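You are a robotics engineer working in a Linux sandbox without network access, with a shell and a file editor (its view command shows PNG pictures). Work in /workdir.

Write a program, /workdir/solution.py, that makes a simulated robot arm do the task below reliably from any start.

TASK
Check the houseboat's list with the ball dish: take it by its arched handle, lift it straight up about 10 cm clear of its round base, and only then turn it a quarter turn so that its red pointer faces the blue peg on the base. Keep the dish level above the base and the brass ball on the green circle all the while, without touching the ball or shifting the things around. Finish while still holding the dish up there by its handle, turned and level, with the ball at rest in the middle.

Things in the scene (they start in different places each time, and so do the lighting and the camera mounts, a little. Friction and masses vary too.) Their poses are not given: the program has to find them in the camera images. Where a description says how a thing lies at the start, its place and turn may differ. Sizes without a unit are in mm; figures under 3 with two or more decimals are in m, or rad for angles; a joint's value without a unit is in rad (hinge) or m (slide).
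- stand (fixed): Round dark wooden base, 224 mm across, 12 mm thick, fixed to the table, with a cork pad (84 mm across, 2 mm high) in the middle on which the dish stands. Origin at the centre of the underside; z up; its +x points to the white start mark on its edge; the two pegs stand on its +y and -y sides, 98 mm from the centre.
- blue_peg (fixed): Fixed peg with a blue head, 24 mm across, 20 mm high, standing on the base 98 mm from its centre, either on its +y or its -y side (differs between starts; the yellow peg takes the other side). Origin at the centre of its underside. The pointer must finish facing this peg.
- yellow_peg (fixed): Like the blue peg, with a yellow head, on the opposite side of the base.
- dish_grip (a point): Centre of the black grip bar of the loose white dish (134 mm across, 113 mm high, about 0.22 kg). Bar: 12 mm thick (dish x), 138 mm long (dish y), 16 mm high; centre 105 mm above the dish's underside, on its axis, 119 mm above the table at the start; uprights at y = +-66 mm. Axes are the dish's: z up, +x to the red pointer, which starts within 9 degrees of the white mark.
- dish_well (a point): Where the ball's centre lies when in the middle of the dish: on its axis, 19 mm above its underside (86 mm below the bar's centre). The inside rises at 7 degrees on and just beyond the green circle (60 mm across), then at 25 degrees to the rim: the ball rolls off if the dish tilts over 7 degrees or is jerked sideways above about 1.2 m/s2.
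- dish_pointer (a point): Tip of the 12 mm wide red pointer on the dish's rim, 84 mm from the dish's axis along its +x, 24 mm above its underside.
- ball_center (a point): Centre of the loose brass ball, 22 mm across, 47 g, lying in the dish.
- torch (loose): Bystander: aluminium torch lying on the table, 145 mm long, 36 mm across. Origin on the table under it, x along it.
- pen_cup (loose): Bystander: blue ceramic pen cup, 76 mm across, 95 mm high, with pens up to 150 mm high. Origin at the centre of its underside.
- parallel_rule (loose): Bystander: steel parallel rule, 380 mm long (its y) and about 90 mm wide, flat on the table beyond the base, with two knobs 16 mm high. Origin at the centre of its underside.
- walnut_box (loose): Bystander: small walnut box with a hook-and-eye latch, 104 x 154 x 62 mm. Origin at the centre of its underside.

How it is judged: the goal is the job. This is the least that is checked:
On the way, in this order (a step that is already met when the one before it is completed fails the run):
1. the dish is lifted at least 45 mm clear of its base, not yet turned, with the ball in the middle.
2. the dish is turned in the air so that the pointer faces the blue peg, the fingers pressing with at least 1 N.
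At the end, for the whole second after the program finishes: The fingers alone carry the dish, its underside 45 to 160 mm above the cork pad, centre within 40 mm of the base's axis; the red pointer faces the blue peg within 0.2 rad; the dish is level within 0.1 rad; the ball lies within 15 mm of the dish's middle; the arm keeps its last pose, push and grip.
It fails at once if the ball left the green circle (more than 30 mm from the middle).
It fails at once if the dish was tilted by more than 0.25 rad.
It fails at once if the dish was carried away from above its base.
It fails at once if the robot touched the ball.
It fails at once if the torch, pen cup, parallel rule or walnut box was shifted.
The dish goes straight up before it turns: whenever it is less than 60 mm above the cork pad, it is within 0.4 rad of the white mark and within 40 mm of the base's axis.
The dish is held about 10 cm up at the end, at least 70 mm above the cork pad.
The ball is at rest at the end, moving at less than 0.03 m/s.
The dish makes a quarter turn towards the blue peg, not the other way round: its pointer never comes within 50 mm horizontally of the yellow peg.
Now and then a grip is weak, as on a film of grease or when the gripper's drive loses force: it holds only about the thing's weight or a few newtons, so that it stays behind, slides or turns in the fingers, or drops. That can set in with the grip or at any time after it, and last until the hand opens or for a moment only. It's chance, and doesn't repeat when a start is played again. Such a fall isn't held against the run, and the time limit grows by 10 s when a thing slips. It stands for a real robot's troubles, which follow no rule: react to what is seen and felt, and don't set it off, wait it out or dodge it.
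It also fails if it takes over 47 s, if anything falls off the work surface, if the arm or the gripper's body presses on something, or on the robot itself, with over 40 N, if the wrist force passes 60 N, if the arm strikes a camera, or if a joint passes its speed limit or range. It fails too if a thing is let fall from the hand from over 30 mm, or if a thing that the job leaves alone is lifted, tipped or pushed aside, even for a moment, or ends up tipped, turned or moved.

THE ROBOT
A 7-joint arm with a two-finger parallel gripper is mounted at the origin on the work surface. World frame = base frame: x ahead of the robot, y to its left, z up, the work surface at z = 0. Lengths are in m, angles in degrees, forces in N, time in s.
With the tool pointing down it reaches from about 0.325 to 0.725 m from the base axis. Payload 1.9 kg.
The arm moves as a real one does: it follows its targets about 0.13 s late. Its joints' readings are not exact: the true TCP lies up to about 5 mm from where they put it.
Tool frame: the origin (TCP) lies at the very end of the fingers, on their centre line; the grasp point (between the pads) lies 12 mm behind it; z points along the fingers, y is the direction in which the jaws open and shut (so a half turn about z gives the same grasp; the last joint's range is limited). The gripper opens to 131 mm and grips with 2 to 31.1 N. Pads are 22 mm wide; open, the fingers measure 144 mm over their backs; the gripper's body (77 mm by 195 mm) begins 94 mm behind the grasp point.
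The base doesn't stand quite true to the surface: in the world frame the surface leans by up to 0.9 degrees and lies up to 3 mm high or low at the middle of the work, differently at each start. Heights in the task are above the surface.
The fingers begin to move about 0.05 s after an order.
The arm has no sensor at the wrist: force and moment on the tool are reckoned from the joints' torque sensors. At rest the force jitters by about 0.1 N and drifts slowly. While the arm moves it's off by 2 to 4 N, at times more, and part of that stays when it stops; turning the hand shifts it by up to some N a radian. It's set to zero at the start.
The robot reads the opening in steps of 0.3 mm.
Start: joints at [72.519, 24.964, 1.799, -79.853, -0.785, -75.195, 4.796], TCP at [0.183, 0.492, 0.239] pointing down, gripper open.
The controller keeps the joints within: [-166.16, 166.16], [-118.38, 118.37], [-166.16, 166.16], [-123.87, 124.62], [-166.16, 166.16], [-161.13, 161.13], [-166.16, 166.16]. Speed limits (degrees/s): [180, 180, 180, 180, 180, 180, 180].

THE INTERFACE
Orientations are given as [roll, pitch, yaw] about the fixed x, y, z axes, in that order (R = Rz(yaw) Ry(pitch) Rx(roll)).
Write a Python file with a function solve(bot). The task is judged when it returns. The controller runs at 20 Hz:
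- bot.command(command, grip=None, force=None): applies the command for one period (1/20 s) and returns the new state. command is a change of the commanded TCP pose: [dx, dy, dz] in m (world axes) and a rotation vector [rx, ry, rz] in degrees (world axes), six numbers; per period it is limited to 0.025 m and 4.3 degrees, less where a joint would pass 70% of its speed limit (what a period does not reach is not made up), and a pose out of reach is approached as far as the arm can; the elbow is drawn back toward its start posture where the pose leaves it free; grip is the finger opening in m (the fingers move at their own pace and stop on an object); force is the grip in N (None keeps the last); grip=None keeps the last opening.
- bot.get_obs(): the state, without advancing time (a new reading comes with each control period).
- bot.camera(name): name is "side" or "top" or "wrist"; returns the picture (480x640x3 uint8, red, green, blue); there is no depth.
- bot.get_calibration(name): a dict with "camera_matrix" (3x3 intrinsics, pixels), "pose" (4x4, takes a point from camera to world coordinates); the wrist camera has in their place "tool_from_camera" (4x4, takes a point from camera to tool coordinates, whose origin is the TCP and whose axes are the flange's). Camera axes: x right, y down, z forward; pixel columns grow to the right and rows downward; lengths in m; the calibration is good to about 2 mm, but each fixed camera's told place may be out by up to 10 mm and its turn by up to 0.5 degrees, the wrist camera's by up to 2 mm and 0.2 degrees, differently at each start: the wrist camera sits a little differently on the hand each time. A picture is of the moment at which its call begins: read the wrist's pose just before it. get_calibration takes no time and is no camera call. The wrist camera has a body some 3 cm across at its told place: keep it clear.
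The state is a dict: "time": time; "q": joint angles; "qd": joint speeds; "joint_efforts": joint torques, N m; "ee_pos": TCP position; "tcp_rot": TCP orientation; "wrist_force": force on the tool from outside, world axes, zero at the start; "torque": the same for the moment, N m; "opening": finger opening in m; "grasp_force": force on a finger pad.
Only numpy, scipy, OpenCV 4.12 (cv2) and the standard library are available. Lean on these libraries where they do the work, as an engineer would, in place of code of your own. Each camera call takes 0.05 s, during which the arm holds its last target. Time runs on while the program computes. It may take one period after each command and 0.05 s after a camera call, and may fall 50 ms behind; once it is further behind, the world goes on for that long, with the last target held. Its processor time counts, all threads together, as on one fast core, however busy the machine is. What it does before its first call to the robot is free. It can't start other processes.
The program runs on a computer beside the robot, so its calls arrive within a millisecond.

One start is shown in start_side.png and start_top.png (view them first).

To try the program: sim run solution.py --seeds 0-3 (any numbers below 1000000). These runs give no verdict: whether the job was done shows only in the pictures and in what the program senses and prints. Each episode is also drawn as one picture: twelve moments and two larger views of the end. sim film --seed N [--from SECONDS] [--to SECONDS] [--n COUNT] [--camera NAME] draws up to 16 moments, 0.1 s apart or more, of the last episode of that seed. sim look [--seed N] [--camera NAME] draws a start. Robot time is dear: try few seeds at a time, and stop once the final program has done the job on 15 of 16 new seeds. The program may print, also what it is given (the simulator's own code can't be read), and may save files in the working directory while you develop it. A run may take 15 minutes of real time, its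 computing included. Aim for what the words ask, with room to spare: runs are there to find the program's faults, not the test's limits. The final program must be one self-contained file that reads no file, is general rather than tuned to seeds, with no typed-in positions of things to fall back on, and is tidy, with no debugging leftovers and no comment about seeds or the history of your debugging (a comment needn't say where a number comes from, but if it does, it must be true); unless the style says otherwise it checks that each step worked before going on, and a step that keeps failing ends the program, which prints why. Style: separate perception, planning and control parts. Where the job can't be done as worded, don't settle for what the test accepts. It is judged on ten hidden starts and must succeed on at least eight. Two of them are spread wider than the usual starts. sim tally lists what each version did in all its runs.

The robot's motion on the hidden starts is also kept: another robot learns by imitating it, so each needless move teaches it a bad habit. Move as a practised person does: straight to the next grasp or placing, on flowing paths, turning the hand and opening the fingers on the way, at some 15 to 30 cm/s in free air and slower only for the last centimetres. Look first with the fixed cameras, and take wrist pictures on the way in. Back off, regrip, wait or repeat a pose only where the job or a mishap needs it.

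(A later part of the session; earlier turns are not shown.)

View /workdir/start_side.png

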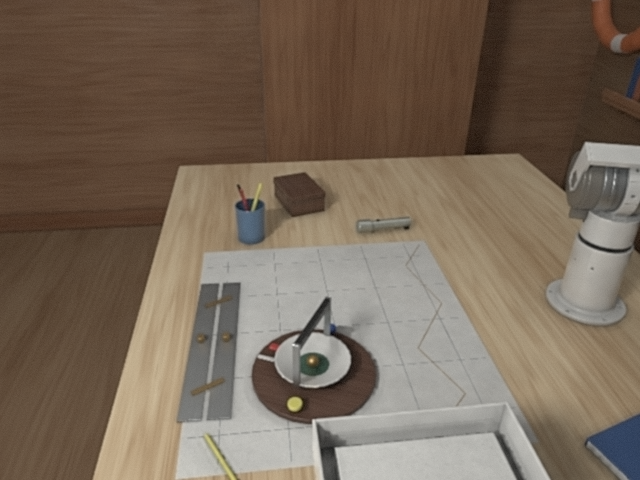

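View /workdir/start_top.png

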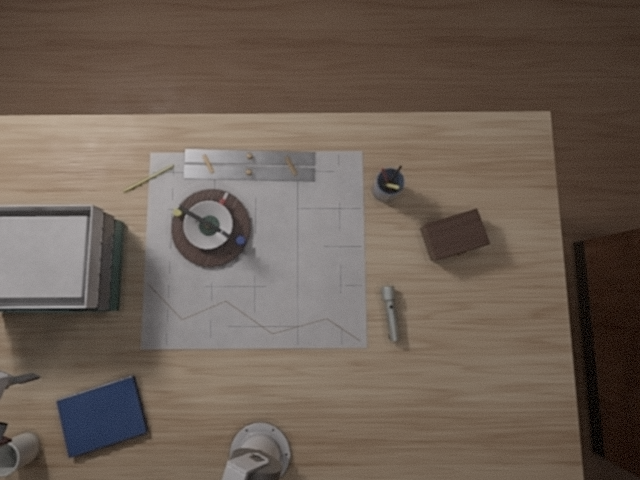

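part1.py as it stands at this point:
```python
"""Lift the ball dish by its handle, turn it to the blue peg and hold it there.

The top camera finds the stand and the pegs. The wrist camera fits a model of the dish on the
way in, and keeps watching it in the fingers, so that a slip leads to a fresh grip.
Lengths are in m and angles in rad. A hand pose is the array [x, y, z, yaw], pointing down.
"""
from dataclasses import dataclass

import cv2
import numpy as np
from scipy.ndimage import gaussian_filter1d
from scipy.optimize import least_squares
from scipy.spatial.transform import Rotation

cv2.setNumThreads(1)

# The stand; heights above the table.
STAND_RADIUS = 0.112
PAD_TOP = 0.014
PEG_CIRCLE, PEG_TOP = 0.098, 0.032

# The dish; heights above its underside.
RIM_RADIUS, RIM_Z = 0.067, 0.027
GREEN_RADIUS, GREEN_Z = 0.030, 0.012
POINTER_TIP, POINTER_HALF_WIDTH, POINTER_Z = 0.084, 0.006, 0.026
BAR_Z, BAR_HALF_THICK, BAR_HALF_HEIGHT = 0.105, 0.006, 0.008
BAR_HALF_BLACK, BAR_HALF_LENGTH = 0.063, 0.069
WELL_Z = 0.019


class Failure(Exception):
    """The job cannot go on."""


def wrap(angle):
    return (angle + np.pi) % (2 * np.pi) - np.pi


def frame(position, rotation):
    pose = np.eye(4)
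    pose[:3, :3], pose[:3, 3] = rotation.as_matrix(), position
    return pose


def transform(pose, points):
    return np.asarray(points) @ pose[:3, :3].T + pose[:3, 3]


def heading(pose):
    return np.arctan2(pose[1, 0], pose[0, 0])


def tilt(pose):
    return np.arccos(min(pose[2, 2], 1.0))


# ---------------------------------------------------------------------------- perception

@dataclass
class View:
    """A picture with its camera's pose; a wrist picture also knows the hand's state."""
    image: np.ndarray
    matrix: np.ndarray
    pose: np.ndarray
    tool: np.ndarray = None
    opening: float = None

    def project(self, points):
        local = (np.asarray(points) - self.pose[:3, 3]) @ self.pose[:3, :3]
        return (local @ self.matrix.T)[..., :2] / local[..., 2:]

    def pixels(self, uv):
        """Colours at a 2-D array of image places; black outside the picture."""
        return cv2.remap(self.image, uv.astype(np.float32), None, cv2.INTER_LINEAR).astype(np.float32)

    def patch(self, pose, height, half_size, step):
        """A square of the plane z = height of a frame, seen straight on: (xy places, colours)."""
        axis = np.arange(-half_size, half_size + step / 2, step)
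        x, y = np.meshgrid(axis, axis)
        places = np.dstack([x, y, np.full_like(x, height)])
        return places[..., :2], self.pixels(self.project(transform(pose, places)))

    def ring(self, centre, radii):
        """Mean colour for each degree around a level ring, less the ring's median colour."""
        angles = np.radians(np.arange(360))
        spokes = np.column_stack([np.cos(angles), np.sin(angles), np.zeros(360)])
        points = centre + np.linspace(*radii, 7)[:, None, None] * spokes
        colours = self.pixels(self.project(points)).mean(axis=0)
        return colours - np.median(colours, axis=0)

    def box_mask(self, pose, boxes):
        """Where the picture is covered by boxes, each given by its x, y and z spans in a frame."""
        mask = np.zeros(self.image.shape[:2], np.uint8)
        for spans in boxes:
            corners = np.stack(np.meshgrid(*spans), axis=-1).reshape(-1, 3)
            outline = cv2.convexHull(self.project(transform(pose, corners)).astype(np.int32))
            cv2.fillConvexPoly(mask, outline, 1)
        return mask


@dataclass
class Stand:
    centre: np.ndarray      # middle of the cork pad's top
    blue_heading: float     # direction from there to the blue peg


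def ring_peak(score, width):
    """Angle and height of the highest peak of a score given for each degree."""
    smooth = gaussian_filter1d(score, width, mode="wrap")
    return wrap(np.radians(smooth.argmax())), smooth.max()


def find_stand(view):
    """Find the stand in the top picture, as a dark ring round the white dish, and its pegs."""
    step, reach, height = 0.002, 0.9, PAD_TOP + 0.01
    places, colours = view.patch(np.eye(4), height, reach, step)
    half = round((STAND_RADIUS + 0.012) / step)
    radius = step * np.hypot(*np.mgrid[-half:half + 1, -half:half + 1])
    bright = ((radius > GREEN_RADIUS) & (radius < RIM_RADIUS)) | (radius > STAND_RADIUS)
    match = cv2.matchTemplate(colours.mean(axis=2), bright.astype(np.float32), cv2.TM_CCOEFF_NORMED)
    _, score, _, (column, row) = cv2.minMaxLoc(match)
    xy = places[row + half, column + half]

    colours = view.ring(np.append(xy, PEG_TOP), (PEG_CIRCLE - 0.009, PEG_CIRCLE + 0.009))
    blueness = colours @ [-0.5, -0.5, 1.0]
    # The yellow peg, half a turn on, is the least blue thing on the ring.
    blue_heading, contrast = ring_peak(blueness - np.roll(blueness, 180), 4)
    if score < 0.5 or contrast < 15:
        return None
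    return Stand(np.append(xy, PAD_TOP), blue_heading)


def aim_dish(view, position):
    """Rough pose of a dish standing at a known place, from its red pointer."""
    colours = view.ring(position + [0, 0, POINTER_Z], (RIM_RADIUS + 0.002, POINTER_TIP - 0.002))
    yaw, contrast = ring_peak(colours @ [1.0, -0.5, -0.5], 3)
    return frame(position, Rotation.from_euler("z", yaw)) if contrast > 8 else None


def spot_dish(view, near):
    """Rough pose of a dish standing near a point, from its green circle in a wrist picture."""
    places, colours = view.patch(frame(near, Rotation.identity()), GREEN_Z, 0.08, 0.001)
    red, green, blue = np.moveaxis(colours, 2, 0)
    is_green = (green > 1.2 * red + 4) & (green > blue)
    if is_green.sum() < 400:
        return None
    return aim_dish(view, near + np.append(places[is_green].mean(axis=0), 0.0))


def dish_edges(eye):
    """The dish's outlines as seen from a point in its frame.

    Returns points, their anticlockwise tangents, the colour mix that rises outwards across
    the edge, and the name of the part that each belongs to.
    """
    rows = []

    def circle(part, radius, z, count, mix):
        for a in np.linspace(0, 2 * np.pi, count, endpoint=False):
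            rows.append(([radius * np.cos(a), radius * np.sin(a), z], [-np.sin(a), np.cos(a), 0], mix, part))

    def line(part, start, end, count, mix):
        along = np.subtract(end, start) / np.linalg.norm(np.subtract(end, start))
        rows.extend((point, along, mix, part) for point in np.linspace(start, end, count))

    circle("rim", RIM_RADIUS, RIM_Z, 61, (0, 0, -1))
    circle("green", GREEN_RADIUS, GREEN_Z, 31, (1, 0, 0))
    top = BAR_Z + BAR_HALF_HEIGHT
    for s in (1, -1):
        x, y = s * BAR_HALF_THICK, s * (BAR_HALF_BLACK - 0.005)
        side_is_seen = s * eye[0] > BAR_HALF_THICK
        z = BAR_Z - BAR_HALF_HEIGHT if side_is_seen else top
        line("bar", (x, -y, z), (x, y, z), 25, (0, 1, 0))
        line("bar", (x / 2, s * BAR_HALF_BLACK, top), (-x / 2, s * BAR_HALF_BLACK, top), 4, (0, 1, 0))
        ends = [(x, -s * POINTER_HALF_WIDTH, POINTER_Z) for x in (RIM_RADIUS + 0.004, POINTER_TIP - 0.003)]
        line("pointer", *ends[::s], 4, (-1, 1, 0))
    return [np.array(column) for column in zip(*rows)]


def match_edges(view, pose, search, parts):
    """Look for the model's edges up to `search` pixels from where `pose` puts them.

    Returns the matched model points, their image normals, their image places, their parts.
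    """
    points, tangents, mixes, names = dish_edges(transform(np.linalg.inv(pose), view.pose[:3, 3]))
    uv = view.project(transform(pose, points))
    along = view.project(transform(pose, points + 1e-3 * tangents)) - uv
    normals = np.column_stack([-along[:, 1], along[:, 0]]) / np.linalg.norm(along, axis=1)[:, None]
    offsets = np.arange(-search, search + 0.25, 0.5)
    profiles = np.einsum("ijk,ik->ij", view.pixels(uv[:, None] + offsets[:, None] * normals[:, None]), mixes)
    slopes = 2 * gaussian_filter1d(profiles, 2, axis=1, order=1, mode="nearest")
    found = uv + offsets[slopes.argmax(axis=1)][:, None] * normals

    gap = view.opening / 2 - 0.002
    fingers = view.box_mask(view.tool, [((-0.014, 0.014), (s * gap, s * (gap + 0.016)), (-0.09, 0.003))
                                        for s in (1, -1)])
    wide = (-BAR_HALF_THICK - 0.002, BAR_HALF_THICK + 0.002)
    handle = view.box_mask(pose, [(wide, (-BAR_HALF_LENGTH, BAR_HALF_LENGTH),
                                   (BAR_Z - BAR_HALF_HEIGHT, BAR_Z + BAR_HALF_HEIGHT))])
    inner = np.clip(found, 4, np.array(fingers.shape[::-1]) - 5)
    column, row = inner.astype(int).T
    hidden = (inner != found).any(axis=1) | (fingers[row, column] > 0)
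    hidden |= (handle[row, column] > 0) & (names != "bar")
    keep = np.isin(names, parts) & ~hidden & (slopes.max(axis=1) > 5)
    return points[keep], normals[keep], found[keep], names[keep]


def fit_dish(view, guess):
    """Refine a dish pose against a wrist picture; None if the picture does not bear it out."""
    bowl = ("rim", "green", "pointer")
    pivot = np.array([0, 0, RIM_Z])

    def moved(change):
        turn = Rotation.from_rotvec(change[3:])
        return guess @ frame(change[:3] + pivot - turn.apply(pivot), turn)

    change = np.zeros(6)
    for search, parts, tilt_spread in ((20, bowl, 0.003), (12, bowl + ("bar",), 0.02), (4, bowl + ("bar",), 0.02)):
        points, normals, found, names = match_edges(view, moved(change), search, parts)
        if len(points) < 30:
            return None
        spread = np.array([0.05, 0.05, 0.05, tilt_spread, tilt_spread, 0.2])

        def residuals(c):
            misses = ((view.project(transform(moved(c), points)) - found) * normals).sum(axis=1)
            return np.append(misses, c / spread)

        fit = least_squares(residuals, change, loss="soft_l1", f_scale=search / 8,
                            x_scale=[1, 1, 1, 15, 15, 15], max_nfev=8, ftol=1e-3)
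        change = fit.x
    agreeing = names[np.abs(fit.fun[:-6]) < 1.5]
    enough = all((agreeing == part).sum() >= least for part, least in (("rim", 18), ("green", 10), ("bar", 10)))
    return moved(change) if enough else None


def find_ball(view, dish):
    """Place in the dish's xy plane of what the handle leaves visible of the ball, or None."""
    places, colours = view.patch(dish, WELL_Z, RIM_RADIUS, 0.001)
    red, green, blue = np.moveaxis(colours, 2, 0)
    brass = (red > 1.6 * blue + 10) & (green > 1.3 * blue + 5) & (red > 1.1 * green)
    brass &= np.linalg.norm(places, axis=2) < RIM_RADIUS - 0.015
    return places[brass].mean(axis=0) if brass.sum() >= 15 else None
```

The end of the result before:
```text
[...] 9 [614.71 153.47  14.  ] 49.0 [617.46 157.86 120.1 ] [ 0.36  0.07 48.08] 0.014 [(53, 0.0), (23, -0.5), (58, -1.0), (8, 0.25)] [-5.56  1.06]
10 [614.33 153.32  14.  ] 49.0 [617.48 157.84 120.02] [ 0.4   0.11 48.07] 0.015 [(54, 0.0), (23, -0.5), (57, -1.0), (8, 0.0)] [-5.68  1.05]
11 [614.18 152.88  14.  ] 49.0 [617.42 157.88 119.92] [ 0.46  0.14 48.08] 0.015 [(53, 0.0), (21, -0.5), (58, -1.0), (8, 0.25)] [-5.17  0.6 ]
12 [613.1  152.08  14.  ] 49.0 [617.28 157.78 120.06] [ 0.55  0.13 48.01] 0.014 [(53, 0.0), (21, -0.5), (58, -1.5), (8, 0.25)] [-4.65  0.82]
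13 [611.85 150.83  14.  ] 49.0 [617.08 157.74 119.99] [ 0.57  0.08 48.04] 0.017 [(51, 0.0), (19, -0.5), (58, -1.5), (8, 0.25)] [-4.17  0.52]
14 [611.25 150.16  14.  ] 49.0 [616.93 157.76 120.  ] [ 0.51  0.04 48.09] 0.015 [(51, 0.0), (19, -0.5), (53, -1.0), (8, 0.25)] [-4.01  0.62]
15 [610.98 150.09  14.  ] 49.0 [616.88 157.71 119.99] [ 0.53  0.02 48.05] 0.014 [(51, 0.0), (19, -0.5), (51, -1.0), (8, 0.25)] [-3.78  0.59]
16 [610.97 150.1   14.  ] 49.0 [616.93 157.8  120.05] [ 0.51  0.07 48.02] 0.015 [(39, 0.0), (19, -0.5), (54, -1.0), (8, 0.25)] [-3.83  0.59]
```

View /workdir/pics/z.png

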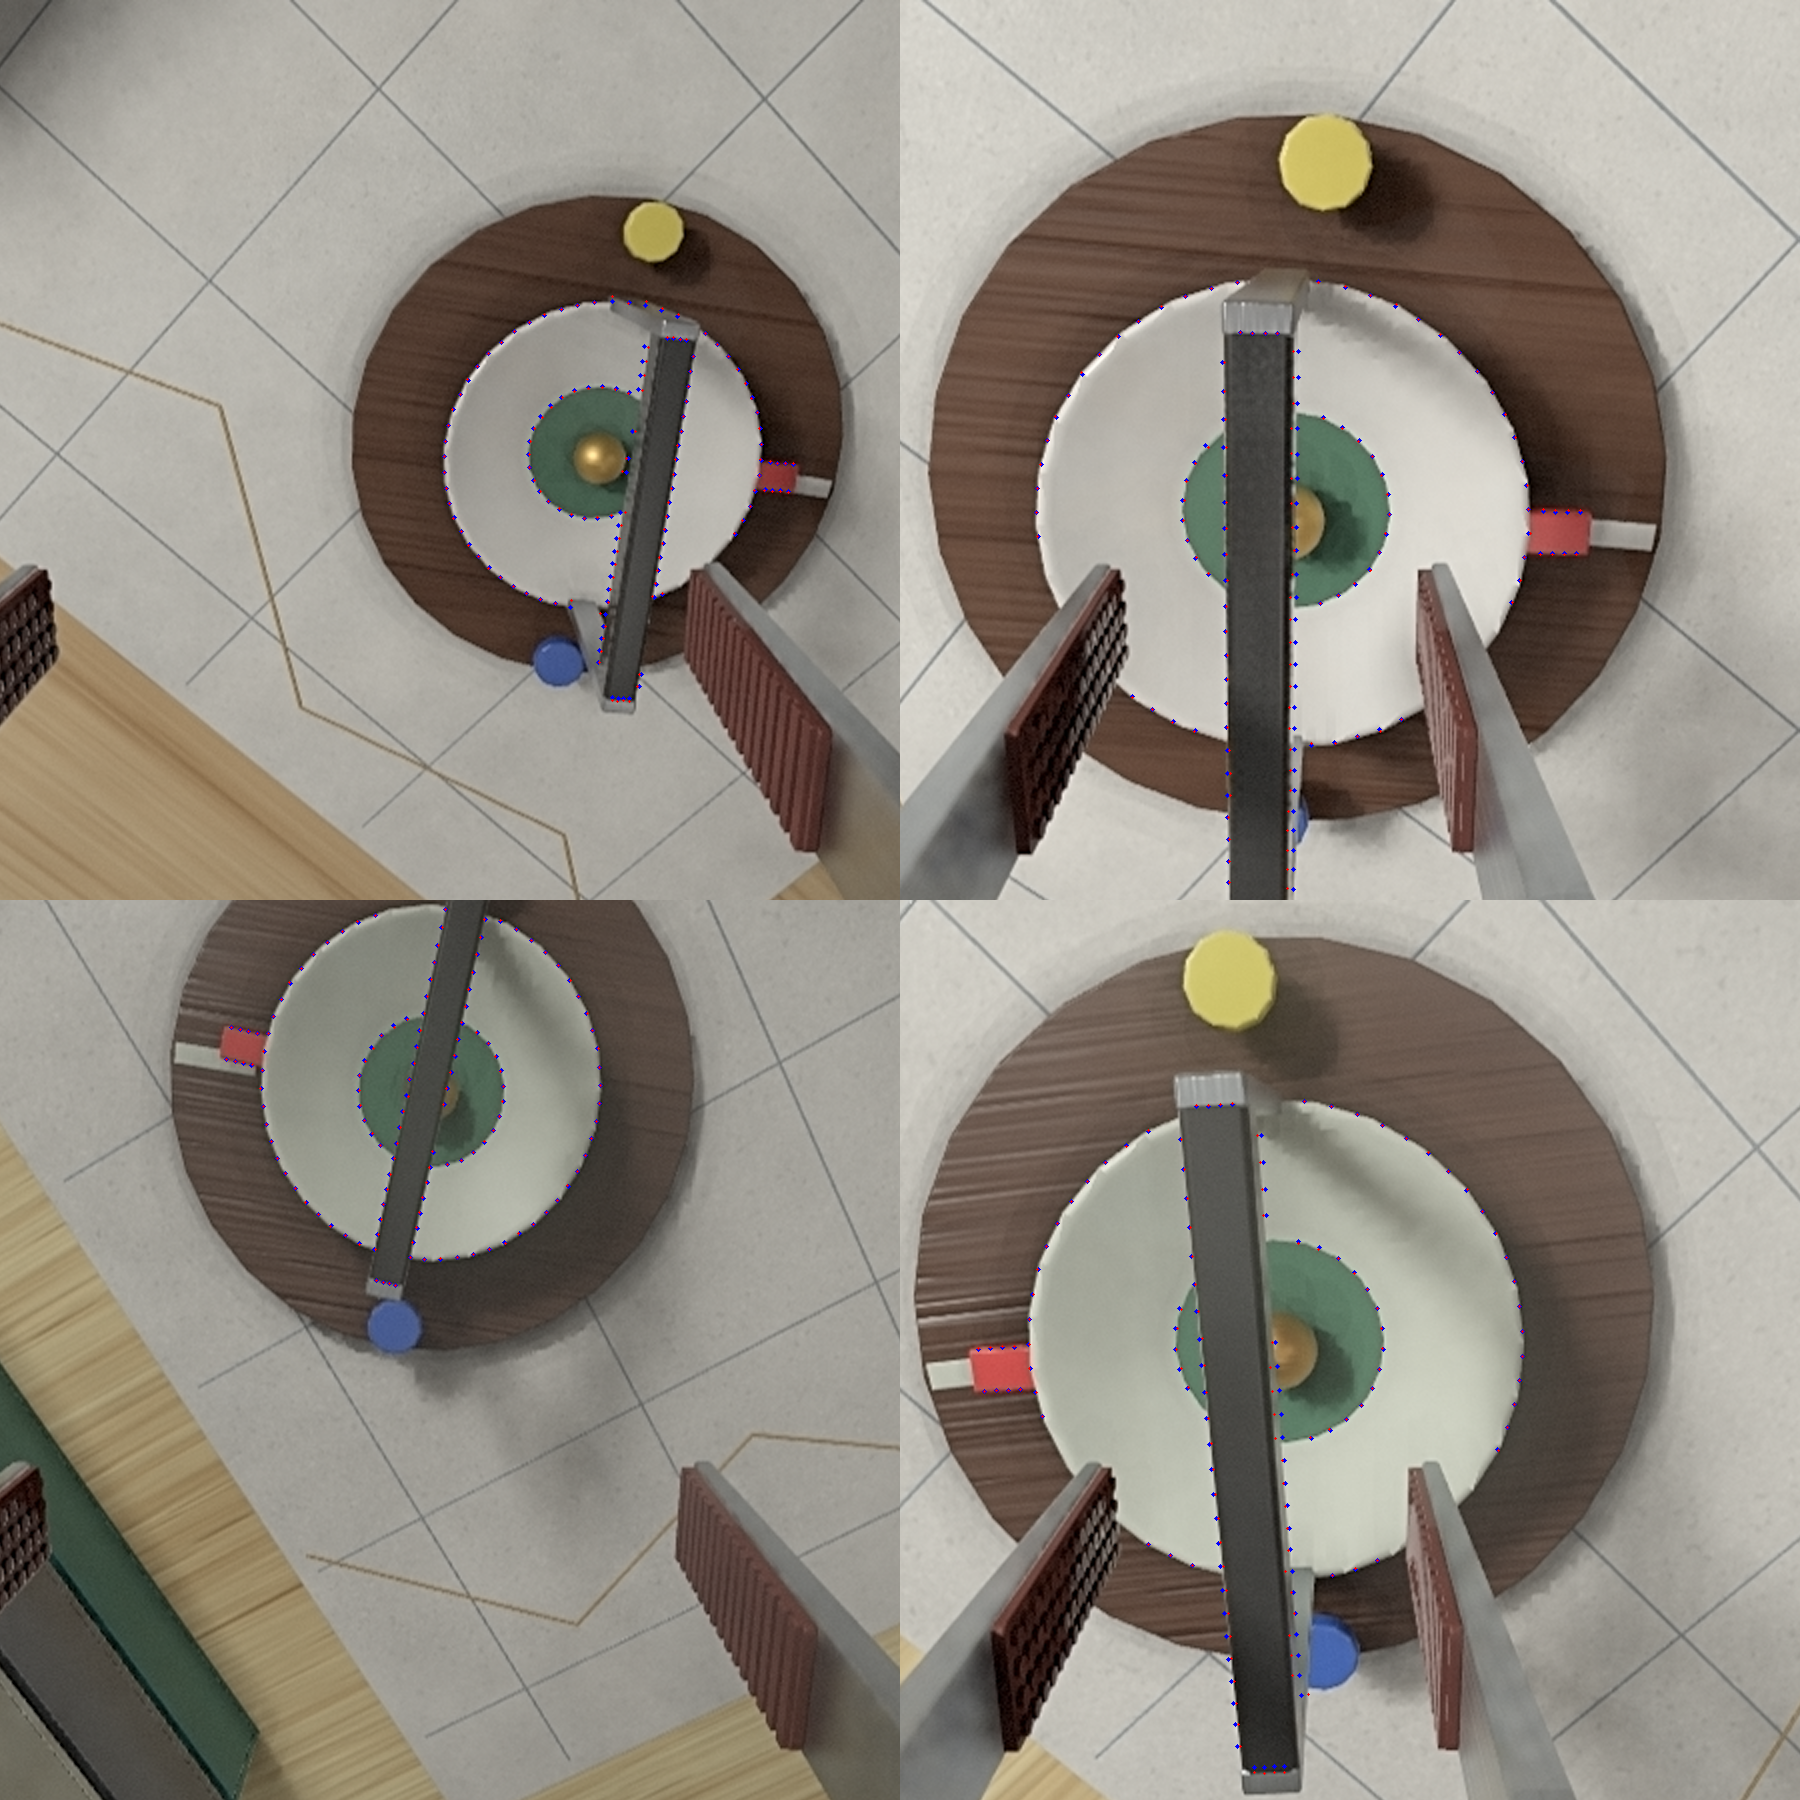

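```bash
cd /workdir; cat > t2.py <<'E'
import pickle,numpy as np
np.set_printoptions(precision=2,suppress=True,linewidth=200)
for f in ('a-50','a45'):
    log,pics,*_=pickle.load(open(f'data/{f}.pkl','rb'))
    t=np.array([o['time'] for _,_,o in log]);P=np.array([[*p,y/1e3] for p,y,_ in log]);E=np.array([[*o['ee_pos'],o['tcp_rot'][2]/1e3] for *_,o in log])
    for lag in (.06,.07,.08,.09,.1,.11,.12):
        r=E-np.array([np.interp(t-lag,t,P[:,k]) for k in range(4)]).T
        print(lag,r[20:].std(0)*1e3)
    print((np.linalg.norm(np.diff(E[:,:3],axis=0),axis=1)/np.diff(t))[30:55])
    print(np.array([o['qd'][0] for *_,o in log])[30:55])
E
python3 t2.py
```

```text
0.06 [3.6  5.87 2.79 0.33]
0.07 [3.05 4.98 2.38 0.28]
0.08 [2.51 4.1  1.98 0.23]
0.09 [1.98 3.22 1.59 0.18]
0.1 [1.48 2.37 1.21 0.13]
0.11 [0.99 1.54 0.84 0.09]
0.12 [0.65 0.86 0.53 0.05]
[0.13 0.15 0.25 0.28 0.27 0.27 0.28 0.29 0.29 0.28 0.15 0.19 0.28 0.29 0.28 0.28 0.28 0.28 0.27 0.25 0.13 0.17 0.24 0.24 0.22]
[-12.85 -11.9  -17.43 -21.57 -22.71 -23.91 -25.61 -26.8  -27.88 -29.   -20.24 -19.87 -27.32 -31.51 -32.14 -33.24 -34.1  -34.3  -34.38 -34.53 -22.55 -21.68 -28.27 -30.82 -30.51]
0.06 [4.64 3.69 3.01 1.24]
0.07 [3.94 3.14 2.61 1.05]
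0.08 [3.24 2.6  2.21 0.86]
0.09 [2.55 2.05 1.82 0.68]
0.1 [1.88 1.52 1.45 0.5 ]
0.11 [1.23 1.01 1.07 0.32]
0.12 [0.73 0.57 0.74 0.18]
[0.11 0.11 0.21 0.25 0.24 0.23 0.24 0.25 0.25 0.24 0.13 0.14 0.22 0.26 0.25 0.23 0.24 0.24 0.23 0.22 0.12 0.14 0.2  0.22 0.2 ]
[-11.97  -9.99 -14.21 -18.94 -20.09 -20.18 -21.08 -22.03 -22.74 -23.09 -16.57 -14.14 -19.29 -24.07 -24.74 -24.3  -24.59 -24.96 -24.61 -24.41 -16.54 -14.07 -18.17 -22.19 -22.06]
```

```bash
cd /workdir; python3 - <<'E'
s=open('part1.py').read()
s=s.replace('''class Failure(Exception):
    """The job cannot go on."""
''','''# The robot.
PERIOD, ARM_LAG = 0.05, 0.13
MAX_STEP, MAX_TURN_STEP = 0.0245, np.radians(4.25)
LAST_JOINT_RANGE = np.radians(152)      # with a margin to its limit

# The way the job is done.
GRIP_DEPTH = 0.020          # the bar's centre behind the fingertips
HOVER = 0.050               # height above the grasp down to which the top picture is trusted
LIFT = 0.100
TURNING_HEIGHT = 0.080      # the dish is never turned lower above the pad than this
WIDE_OPENING, NARROW_OPENING = 0.060, 0.022
GRIP_FORCE, FULL_FORCE = 20.0, 31.0
LOOK_INTERVAL = 0.3
GRIP_TRIES = 4


class Failure(Exception):
    """The job cannot go on."""


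class Slip(Exception):
    """The grip does not hold the dish as it should."""
''').replace("WELL_Z = 0.019\n\n\n","WELL_Z = 0.019\nFOOT_RADIUS = 0.042     # of the pad, and so the most that the dish stands on\n\n")
s=s.replace("np.abs(fit.fun[:-6]) < 1.5","np.abs(fit.fun[:-6]) < 2.5")
a=s.index("    brass = ")
s=s[:a]+'''    brass = (red > 1.35 * blue) & (green > 1.15 * blue) & (red > 1.05 * green) & (red > 60)
    brass &= view.is_clear_of_fingers(view.project(transform(dish, np.insert(places, 2, WELL_Z, axis=2))))
    brass &= np.linalg.norm(places, axis=2) < RIM_RADIUS - 0.015
    brass = cv2.morphologyEx(brass.astype(np.uint8), cv2.MORPH_OPEN, np.ones((2, 2))) > 0
    return places[brass].mean(axis=0) if brass.sum() >= 15 else None
'''
a=s.index("    def box_mask");b=s.index("@dataclass\nclass Stand")
s=s[:a]+'''    def is_clear(self, uv, pose, boxes):
        """Which image places no box covers; a box is given by its x, y and z spans in a frame."""
        mask = np.ones(self.image.shape[:2], np.uint8)
        for spans in boxes:
            corners = np.stack(np.meshgrid(*spans), axis=-1).reshape(-1, 3)
            outline = cv2.convexHull(self.project(transform(pose, corners)).astype(np.int32))
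            cv2.fillConvexPoly(mask, outline, 0)
        inner = np.clip(uv, 4, np.array(mask.shape[::-1]) - 5)
        return (inner == uv).all(axis=-1) & (mask[inner[..., 1].astype(int), inner[..., 0].astype(int)] > 0)

    def is_clear_of_fingers(self, uv):
        gap = self.opening / 2 - 0.002
        return self.is_clear(uv, self.tool, [((-0.014, 0.014), (s * gap, s * (gap + 0.016)), (-0.09, 0.003))
                                             for s in (1, -1)])


'''+s[b:]
a=s.index("    gap = view.opening");b=s.index("    return points[keep]")
s=s[:a]+'''    bar = ((-BAR_HALF_THICK - 0.002, BAR_HALF_THICK + 0.002), (-BAR_HALF_LENGTH, BAR_HALF_LENGTH),
           (BAR_Z - BAR_HALF_HEIGHT, BAR_Z + BAR_HALF_HEIGHT))
    visible = view.is_clear_of_fingers(found) & (view.is_clear(found, pose, [bar]) | (names == "bar"))
    keep = np.isin(names, parts) & visible & (slopes.max(axis=1) > 5)
'''+s[b:]
s+='''

def locate_standing_dish(view, near):
    guess = spot_dish(view, near)
    return None if guess is None else fit_dish(view, guess)


# ------------------------------------------------------------------------------ planning

class Path:
    """Hand poses over time, as a sum of legs that may overlap, so that corners are rounded."""

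    def __init__(self, start, time):
        self.start, self.end, self.finish = start.copy(), start.copy(), time
        self.legs = []

    def add(self, change, begin, cruise, ramp):
        """Add a leg that would take `cruise` s at full speed, and eases in and out over `ramp` s."""
        change, cruise = np.array(change, float), max(cruise, PERIOD)
        self.legs.append((change, begin, cruise, ramp))
        self.end += change
        self.finish = max(self.finish, begin + cruise + ramp)
        return begin + cruise + ramp

    def at(self, time):
        def run_up(t, ramp):
            """Distance after t s when easing up to unit speed."""
            easing = np.clip(t, 0, ramp)
            return easing / 2 - ramp / (2 * np.pi) * np.sin(np.pi * easing / ramp) + max(t - ramp, 0)

        return self.start + sum(change * (run_up(time - begin, ramp) - run_up(time - begin - cruise, ramp)) / cruise
                                for change, begin, cruise, ramp in self.legs)


def upward(height):
    return np.array([0.0, 0.0, height, 0.0])


def grasp_pose(dish, near_yaw):
    """The hand pose that grips the bar's middle; of its two yaws, the one nearer a given yaw."""
    position = transform(dish, [0, 0, BAR_Z]) - [0, 0, GRIP_DEPTH]
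    return np.append(position, near_yaw + wrap(2 * (heading(dish) + np.pi / 2 - near_yaw)) / 2)


def choose_grasp(dish, stand, hand, last_joint):
    """The grasp with the least turning of the hand that leaves the last joint room for the turn."""
    nearest = grasp_pose(dish, hand[3])
    turn = wrap(stand.blue_heading - heading(dish))
    swing = wrap(np.arctan2(nearest[1], nearest[0]) - np.arctan2(hand[1], hand[0]))

    def excess(yaw):
        joint = last_joint + swing - (yaw - hand[3])
        return max(abs(joint), abs(joint - turn), LAST_JOINT_RANGE)

    yaw = min(nearest[3] + np.pi * np.array([0, 1, -1]), key=lambda y: (excess(y), abs(y - hand[3])))
    return np.append(nearest[:3], yaw)


def plan_approach(start, grasp, now):
    """Cross over at the present height, curving down to hover above the grasp.

    Returns the path and the time at which the hand is over the grasp.
    """
    path = Path(start, now)
    across = (grasp - start) * [1, 1, 0, 1]
    cruise = max(np.linalg.norm(across[:2]) / 0.28, abs(across[3]) / np.radians(75))
    overhead = path.add(across, now, cruise, np.clip(cruise, 0.3, 0.7))
    drop = max(start[2] - grasp[2] - HOVER, 0.0)
    path.add(upward(-drop), max(overhead - 0.9, now), drop / 0.17, 0.7)
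    return path, overhead


def plan_lift(start, now):
    path = Path(start, now)
    path.add(upward(LIFT), now, LIFT / 0.15, 0.6)
    return path


def plan_turn(start, turn, shift, now):
    """Turn about the dish's axis, with any sideways shift gentle enough for the ball."""
    path = Path(start, now)
    path.add([0, 0, 0, turn], now, abs(turn) / np.radians(55), 0.5)
    if shift.any():
        path.add([*shift, 0, 0], now, np.linalg.norm(shift) / 0.04, 0.8)
    return path


def plan_set_down(start, grasp, drop, now):
    """Lower the dish by `drop` to where it was gripped, undoing any turn while it is still high."""
    path = Path(start, now)
    back = (grasp - start) * [1, 1, 0, 1]
    cruise = max(abs(back[3]) / np.radians(55), np.linalg.norm(back[:2]) / 0.04)
    if cruise > PERIOD:
        spare = max(drop - TURNING_HEIGHT, 0.0)
        path.add(upward(-spare), now, spare / 0.15, 0.4)
        now, drop = path.add(back, now, cruise, 0.4) - 0.3, drop - spare
    last = min(drop, 0.01)
    path.add(upward(last - drop), now, (drop - last) / 0.18, 0.4)
    path.add(upward(-last), now + (drop - last) / 0.18, last / 0.04, 0.4)
    return path


# ------------------------------------------------------------------------------- control

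class Arm:
    """Drives the hand along paths and takes the pictures."""

    def __init__(self, bot):
        self.bot = bot
        self.state = bot.get_obs()
        self.target = np.append(self.state["ee_pos"], np.radians(self.state["tcp_rot"][2]))
        self.trail = [(self.time, *self.target)]
        self.opening, self.force = None, GRIP_FORCE

    @property
    def time(self):
        return self.state["time"]

    def fixed_view(self, name):
        calibration = self.bot.get_calibration(name)
        view = View(self.bot.camera(name), calibration["camera_matrix"], calibration["pose"])
        self.state = self.bot.get_obs()
        return view

    def wrist_view(self):
        calibration = self.bot.get_calibration("wrist")
        state = self.bot.get_obs()
        image = self.bot.camera("wrist")
        self.state = self.bot.get_obs()
        tool = frame(state["ee_pos"], Rotation.from_euler("xyz", state["tcp_rot"], degrees=True))
        return View(image, calibration["camera_matrix"], tool @ calibration["tool_from_camera"],
                    tool, state["opening"])

    def offset(self):
        """The hand's pose as read, less the target that it should have reached by now."""
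        times, *targets = np.array(self.trail).T
        due = [np.interp(self.time - ARM_LAG, times, column) for column in targets]
        offset = np.append(self.state["ee_pos"], np.radians(self.state["tcp_rot"][2])) - due
        return np.append(offset[:3], wrap(offset[3]))

    def step(self, pose):
        change = pose - self.target
        change[:3] /= max(np.linalg.norm(change[:3]) / MAX_STEP, 1.0)
        change[3] = np.clip(change[3], -MAX_TURN_STEP, MAX_TURN_STEP)
        self.trail.append((self.time, *self.target))
        self.state = self.bot.command([*change[:3], 0.0, 0.0, np.degrees(change[3])],
                                      grip=self.opening, force=self.force)
        self.target = self.target + change
        self.trail.append((self.time, *self.target))

    def hold(self, seconds=PERIOD):
        for _ in range(round(seconds / PERIOD)):
            self.step(self.target)

    def follow(self, path, next_look, settle=0.0):
        """Follow a path, yielding after each step a wrist view when one is due, else None."""
        while self.time < path.finish + settle:
            due = self.time + 1.5 * PERIOD > next_look
            # A picture holds the target for a period: leading it by half a period evens that out.
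            self.step(path.at(self.time + (1.5 if due else 1.0) * PERIOD))
            if due:
                next_look = self.time + LOOK_INTERVAL
            yield self.wrist_view() if due else None


class Job:
    """The steps of the job, each checked, and the recovery from a slip."""

    def __init__(self, bot):
        self.arm = Arm(bot)
        self.stand = None
        self.dish = None        # its latest pose in the world
        self.balls = []         # the ball's place in the dish in each picture, or None
        self.grasp = None       # the arm's target when it gripped
        self.gripped = None     # the dish in the tool frame, when gripped ...
        self.in_hand = None     # ... and when last seen
        self.unseen = self.slack = 0

    def run(self):
        self.survey()
        home = None
        for _ in range(GRIP_TRIES):
            self.reach()
            rest = self.dish[:3, 3]
            home = rest[:2] if home is None else home
            try:
                self.grip()
                self.lift(rest[2])
                self.turn(home - rest[:2])
                self.confirm(rest[2])
                return
            except Slip as slip:
                print(f"{self.arm.time:.1f} s: {slip}; taking a fresh grip")
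                self.set_down()
                self.release()
        raise Failure(f"no grip held in {GRIP_TRIES} tries")

    def survey(self):
        for _ in range(3):
            view = self.arm.fixed_view("top")
            self.stand = find_stand(view)
            self.dish = None if self.stand is None else aim_dish(view, self.stand.centre)
            if self.dish is not None:
                return
        raise Failure("the top camera does not show the stand, its pegs and the pointer")

    def note(self, view, dish):
        self.dish = dish
        self.balls.append(find_ball(view, dish))

    def reach(self):
        """Bring the open fingers round the bar, steering by wrist pictures on the way in."""
        arm = self.arm
        grasp = choose_grasp(self.dish, self.stand, arm.target, np.radians(arm.state["q"][6]))
        path, overhead = plan_approach(arm.target, grasp, arm.time)
        arm.opening, arm.force = WIDE_OPENING, GRIP_FORCE
        descending = False
        path.finish += PERIOD
        for view in arm.follow(path, overhead - 0.45, settle=ARM_LAG):
            if arm.time > overhead + 5.0:
                raise Failure("the wrist camera does not confirm the hand's place over the dish")
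            if descending and arm.time > path.finish - 0.35:
                arm.opening = NARROW_OPENING
            if view is None:
                continue
            dish = locate_standing_dish(view, self.dish[:3, 3])
            if dish is None:
                if not descending:
                    path.finish = max(path.finish, arm.time + LOOK_INTERVAL)
                continue
            self.note(view, dish)
            miss = grasp_pose(dish, grasp[3]) - arm.offset() - path.end
            if not descending:
                path.add(miss * [1, 1, 0, 1], arm.time, np.linalg.norm(miss[:2]) / 0.1, 0.4)
                path.add(upward(miss[2]), max(arm.time, overhead - 0.3), abs(miss[2]) / 0.09, 0.5)
                descending = True
            elif (np.abs(miss) > [0.0007, 0.0007, 0.003, 0.01]).any():
                path.add(miss, arm.time, np.linalg.norm(miss[:3]) / 0.05, 0.25)
        if not descending:
            raise Failure("the wrist camera does not show the dish")

    def grip(self):
        """Close softly, so as not to jolt the ball, then squeeze and note how the dish sits."""
        arm = self.arm
        self.grasp, self.gripped = arm.target, None
        for arm.opening in np.arange(NARROW_OPENING, 2 * BAR_HALF_THICK - 0.004, -0.002):
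            arm.hold()
        arm.opening = 0.0
        for _ in range(10):
            arm.hold()
            if arm.state["grasp_force"] > 0.7 * GRIP_FORCE:
                break
        else:
            raise Slip("the fingers do not press on the bar")
        if abs(arm.state["opening"] - 2 * BAR_HALF_THICK) > 0.004:
            raise Slip("the fingers have not closed on the bar")

        for _ in range(16):
            view = arm.wrist_view()
            dish = fit_dish(view, self.dish)
            if dish is not None:
                self.note(view, dish)
                if self.ball_is_central():
                    self.gripped = self.in_hand = np.linalg.inv(view.tool) @ dish
                    self.unseen = self.slack = 0
                    return
            arm.hold(LOOK_INTERVAL - PERIOD)
        raise Failure("the ball is not seen in the middle of the dish")

    def ball_is_central(self):
        return all(ball is not None and np.linalg.norm(ball) < 0.012 for ball in self.balls[-2:])

    def has_dropped(self):
        return self.arm.state["opening"] < BAR_HALF_THICK + 0.002

    def slide(self):
        """How far the bar has moved in the fingers since the grip, in the tool frame."""
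        return transform(self.in_hand, [0, 0, BAR_Z]) - transform(self.gripped, [0, 0, BAR_Z])

    def track(self, view):
        """Find the dish again, where the fingers had it or where it may have stayed behind."""
        for guess in (view.tool @ self.in_hand, self.dish):
            dish = fit_dish(view, guess)
            if dish is not None:
                self.note(view, dish)
                self.in_hand, self.unseen = np.linalg.inv(view.tool) @ dish, 0
                return
        self.unseen += 1

    def watch(self, view):
        """Raise Slip if the grip is felt or seen to fail."""
        if self.has_dropped():
            raise Slip("the dish has left the fingers")
        self.slack = self.slack + 1 if self.arm.state["grasp_force"] < 0.4 * GRIP_FORCE else 0
        if self.slack >= 4:
            raise Slip("the fingers have lost their force")
        if view is None:
            return
        self.track(view)
        slide = np.linalg.norm(self.slide())
        if slide > 0.0015 or self.unseen:
            self.arm.force = FULL_FORCE
        if self.unseen >= 3:
            raise Slip("the dish is not seen in the fingers")
        if slide > 0.005:
            raise Slip(f"the bar has slid {slide * 1000:.0f} mm in the fingers")
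        if tilt(self.dish) > 0.06:
            raise Slip("the dish hangs askew")

    def lift(self, rest_height):
        arm = self.arm
        path = plan_lift(arm.target, arm.time)
        for view in arm.follow(path, path.finish - 3 * LOOK_INTERVAL - PERIOD):
            self.watch(view)
        if self.dish[2, 3] - rest_height < TURNING_HEIGHT:
            raise Slip("the dish has not come up with the hand")

    def turn(self, shift):
        """Turn the pointer to the blue peg, undoing the shift of a dish that has fallen off centre."""
        arm = self.arm
        shift = shift * (np.linalg.norm(shift) > 0.005)
        path = plan_turn(arm.target, wrap(self.stand.blue_heading - heading(self.dish)), shift, arm.time)
        for view in arm.follow(path, arm.time + LOOK_INTERVAL - PERIOD):
            self.watch(view)

    def confirm(self, rest_height):
        """See that the dish hangs still, high and turned, with the ball at rest in its middle."""
        arm = self.arm
        before = self.slide()
        for view in arm.follow(Path(arm.target, arm.time + 6.0), arm.time + ARM_LAG):
            self.watch(view)
            if view is None or self.unseen:
                continue
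            creep, before = np.linalg.norm(self.slide() - before), self.slide()
            ball_rests = self.ball_is_central() and np.linalg.norm(self.balls[-1] - self.balls[-2]) < 0.002
            if ball_rests and creep < 0.0007 and not self.slack:
                break
        else:
            raise Failure("the dish and the ball are not seen to come to rest")
        height = self.dish[2, 3] - rest_height
        aim = wrap(heading(self.dish) - self.stand.blue_heading)
        report = (f"dish {height * 1000:.0f} mm up, pointer {np.degrees(aim):.1f} deg off the blue peg, "
                  f"tilt {np.degrees(tilt(self.dish)):.1f} deg")
        if height < TURNING_HEIGHT or abs(aim) > 0.1:
            raise Failure(report)
        print(f"Done at {arm.time:.1f} s: {report}")

    def set_down(self):
        """Put the dish back on its pad if it still hangs in the fingers."""
        arm = self.arm
        if self.gripped is None or self.has_dropped():
            return

        def touch_down():
            return self.grasp[2] + max(self.slide()[2], 0.0) + FOOT_RADIUS * np.sin(tilt(self.dish))

        if arm.target[2] - touch_down() < 0.002:
            return
        arm.force = FULL_FORCE
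        path = plan_set_down(arm.target, self.grasp, arm.target[2] - touch_down(), arm.time)
        load = arm.state["wrist_force"][2]
        for view in arm.follow(path, arm.time + LOOK_INTERVAL / 2, settle=ARM_LAG):
            if self.has_dropped() or arm.state["wrist_force"][2] - load > 10.0:
                return
            if view is not None:
                self.track(view)
                if touch_down() - path.end[2] > 0.001:
                    path.add(upward(touch_down() - path.end[2]), arm.time, PERIOD, 0.25)

    def release(self):
        """Open the fingers and see where the dish has come to stand."""
        arm = self.arm
        arm.opening = WIDE_OPENING
        last = None
        for _ in range(15):
            arm.hold(0.15)
            view = arm.wrist_view()
            dish = locate_standing_dish(view, self.stand.centre)
            if dish is not None and last is not None and np.abs(dish - last).max() < 0.015:
                if tilt(dish) > 0.1:
                    raise Failure("the dish does not stand level on its base")
                self.note(view, dish)
                return
            last = dish
        raise Failure("the dish is not seen standing on its base")


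def solve(bot):
    try:
        Job(bot).run()
    except Failure as failure:
        print(f"Stopped: {failure}")
'''
open('solution.py','w').write(s)
E
cat > wrap.txt <<'E'

import pickle
_solve=solve
class Rec:
    def __init__(s,b): s.b=b; s.log=[]; s.pics=[]
    def command(s,c,grip=None,force=None):
        o=s.b.command(c,grip=grip,force=force); s.log.append((list(c),grip,force,o)); return o
    def get_obs(s): return s.b.get_obs()
    def get_calibration(s,n): return s.b.get_calibration(n)
    def camera(s,n):
        o=s.b.get_obs(); im=s.b.camera(n); s.pics.append((n,o,im)); return im
NOTES=[]
_note=Job.note
def note(self,view,dish):
    _note(self,view,dish); NOTES.append((self.arm.time,dish,np.linalg.inv(view.tool)@dish,self.balls[-1]))
Job.note=note
def solve(bot):
    r=Rec(bot); NOTES.clear()
    try: _solve(r)
    finally:
        import time
        k='%06d'%(abs(bot.get_calibration('top')['pose'][0,3])*1e6)
        print('log',k)
        pickle.dump((r.log,r.pics,NOTES,{n:bot.get_calibration(n) for n in('top','wrist')}),open(f'/workdir/data/r{k}.pkl','wb'))
E
cat > show.py <<'E'
import pickle,sys,numpy as np
from scipy.spatial.transform import Rotation as R
np.set_printoptions(precision=1,suppress=True,linewidth=200)
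log,pics,notes,cal=pickle.load(open(f'data/r{sys.argv[1]}.pkl','rb'))
t0=float(sys.argv[2]) if len(sys.argv)>2 else 0; t1=float(sys.argv[3]) if len(sys.argv)>3 else 99
L=[(o['time'],f"{o['time']:.2f} {o['ee_pos']*1e3} {o['tcp_rot'][2]:.1f} q7 {o['q'][6]:.0f} cmd {np.array(c[:3])*1e3} {c[5]:.1f} g {g*1e3:.0f} op {o['opening']*1e3:.1f} gf {o['grasp_force']:.1f} F {o['wrist_force']}") for c,g,f,o in log]
L+=[(t,f"{t:.2f}      SEEN {d[:3,3]*1e3} {R.from_matrix(d[:3,:3]).as_euler('xyz',degrees=True)} bar in hand {(h@[0,0,.105,1])[:3]*1e3} ball {None if b is None else b*1e3}") for t,d,h,b in notes]
for t,l in sorted(L):
    if t0<=t<=t1: print(l)
E
cat solution.py wrap.txt > dev.py; sim run dev.py --seeds 0-1
```

```text
seed 0: ran (10.02 s, 0.17 s of it while the program computed)
  peaks (forces smoothed over 0.04 s; joint_speed as a share of its limit): {'wrist_N': 3.27, 'joint_speed': 0.33}
  printed:
    Done at 8.7 s: dish 99 mm up, pointer 0.2 deg off the blue peg, tilt 0.2 deg
    log 381953
seed 1: ran (9.07 s, 0.22 s of it while the program computed)
  peaks (forces smoothed over 0.04 s; joint_speed as a share of its limit): {'wrist_N': 3.38, 'joint_speed': 0.33}
  printed:
    Done at 7.7 s: dish 99 mm up, pointer -0.1 deg off the blue peg, tilt 0.5 deg
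    log 391168
seed 0 drawn, picture: /workdir/pics/film_12_0.png
seed 1 drawn, picture: /workdir/pics/film_12_1.png
2 run
```

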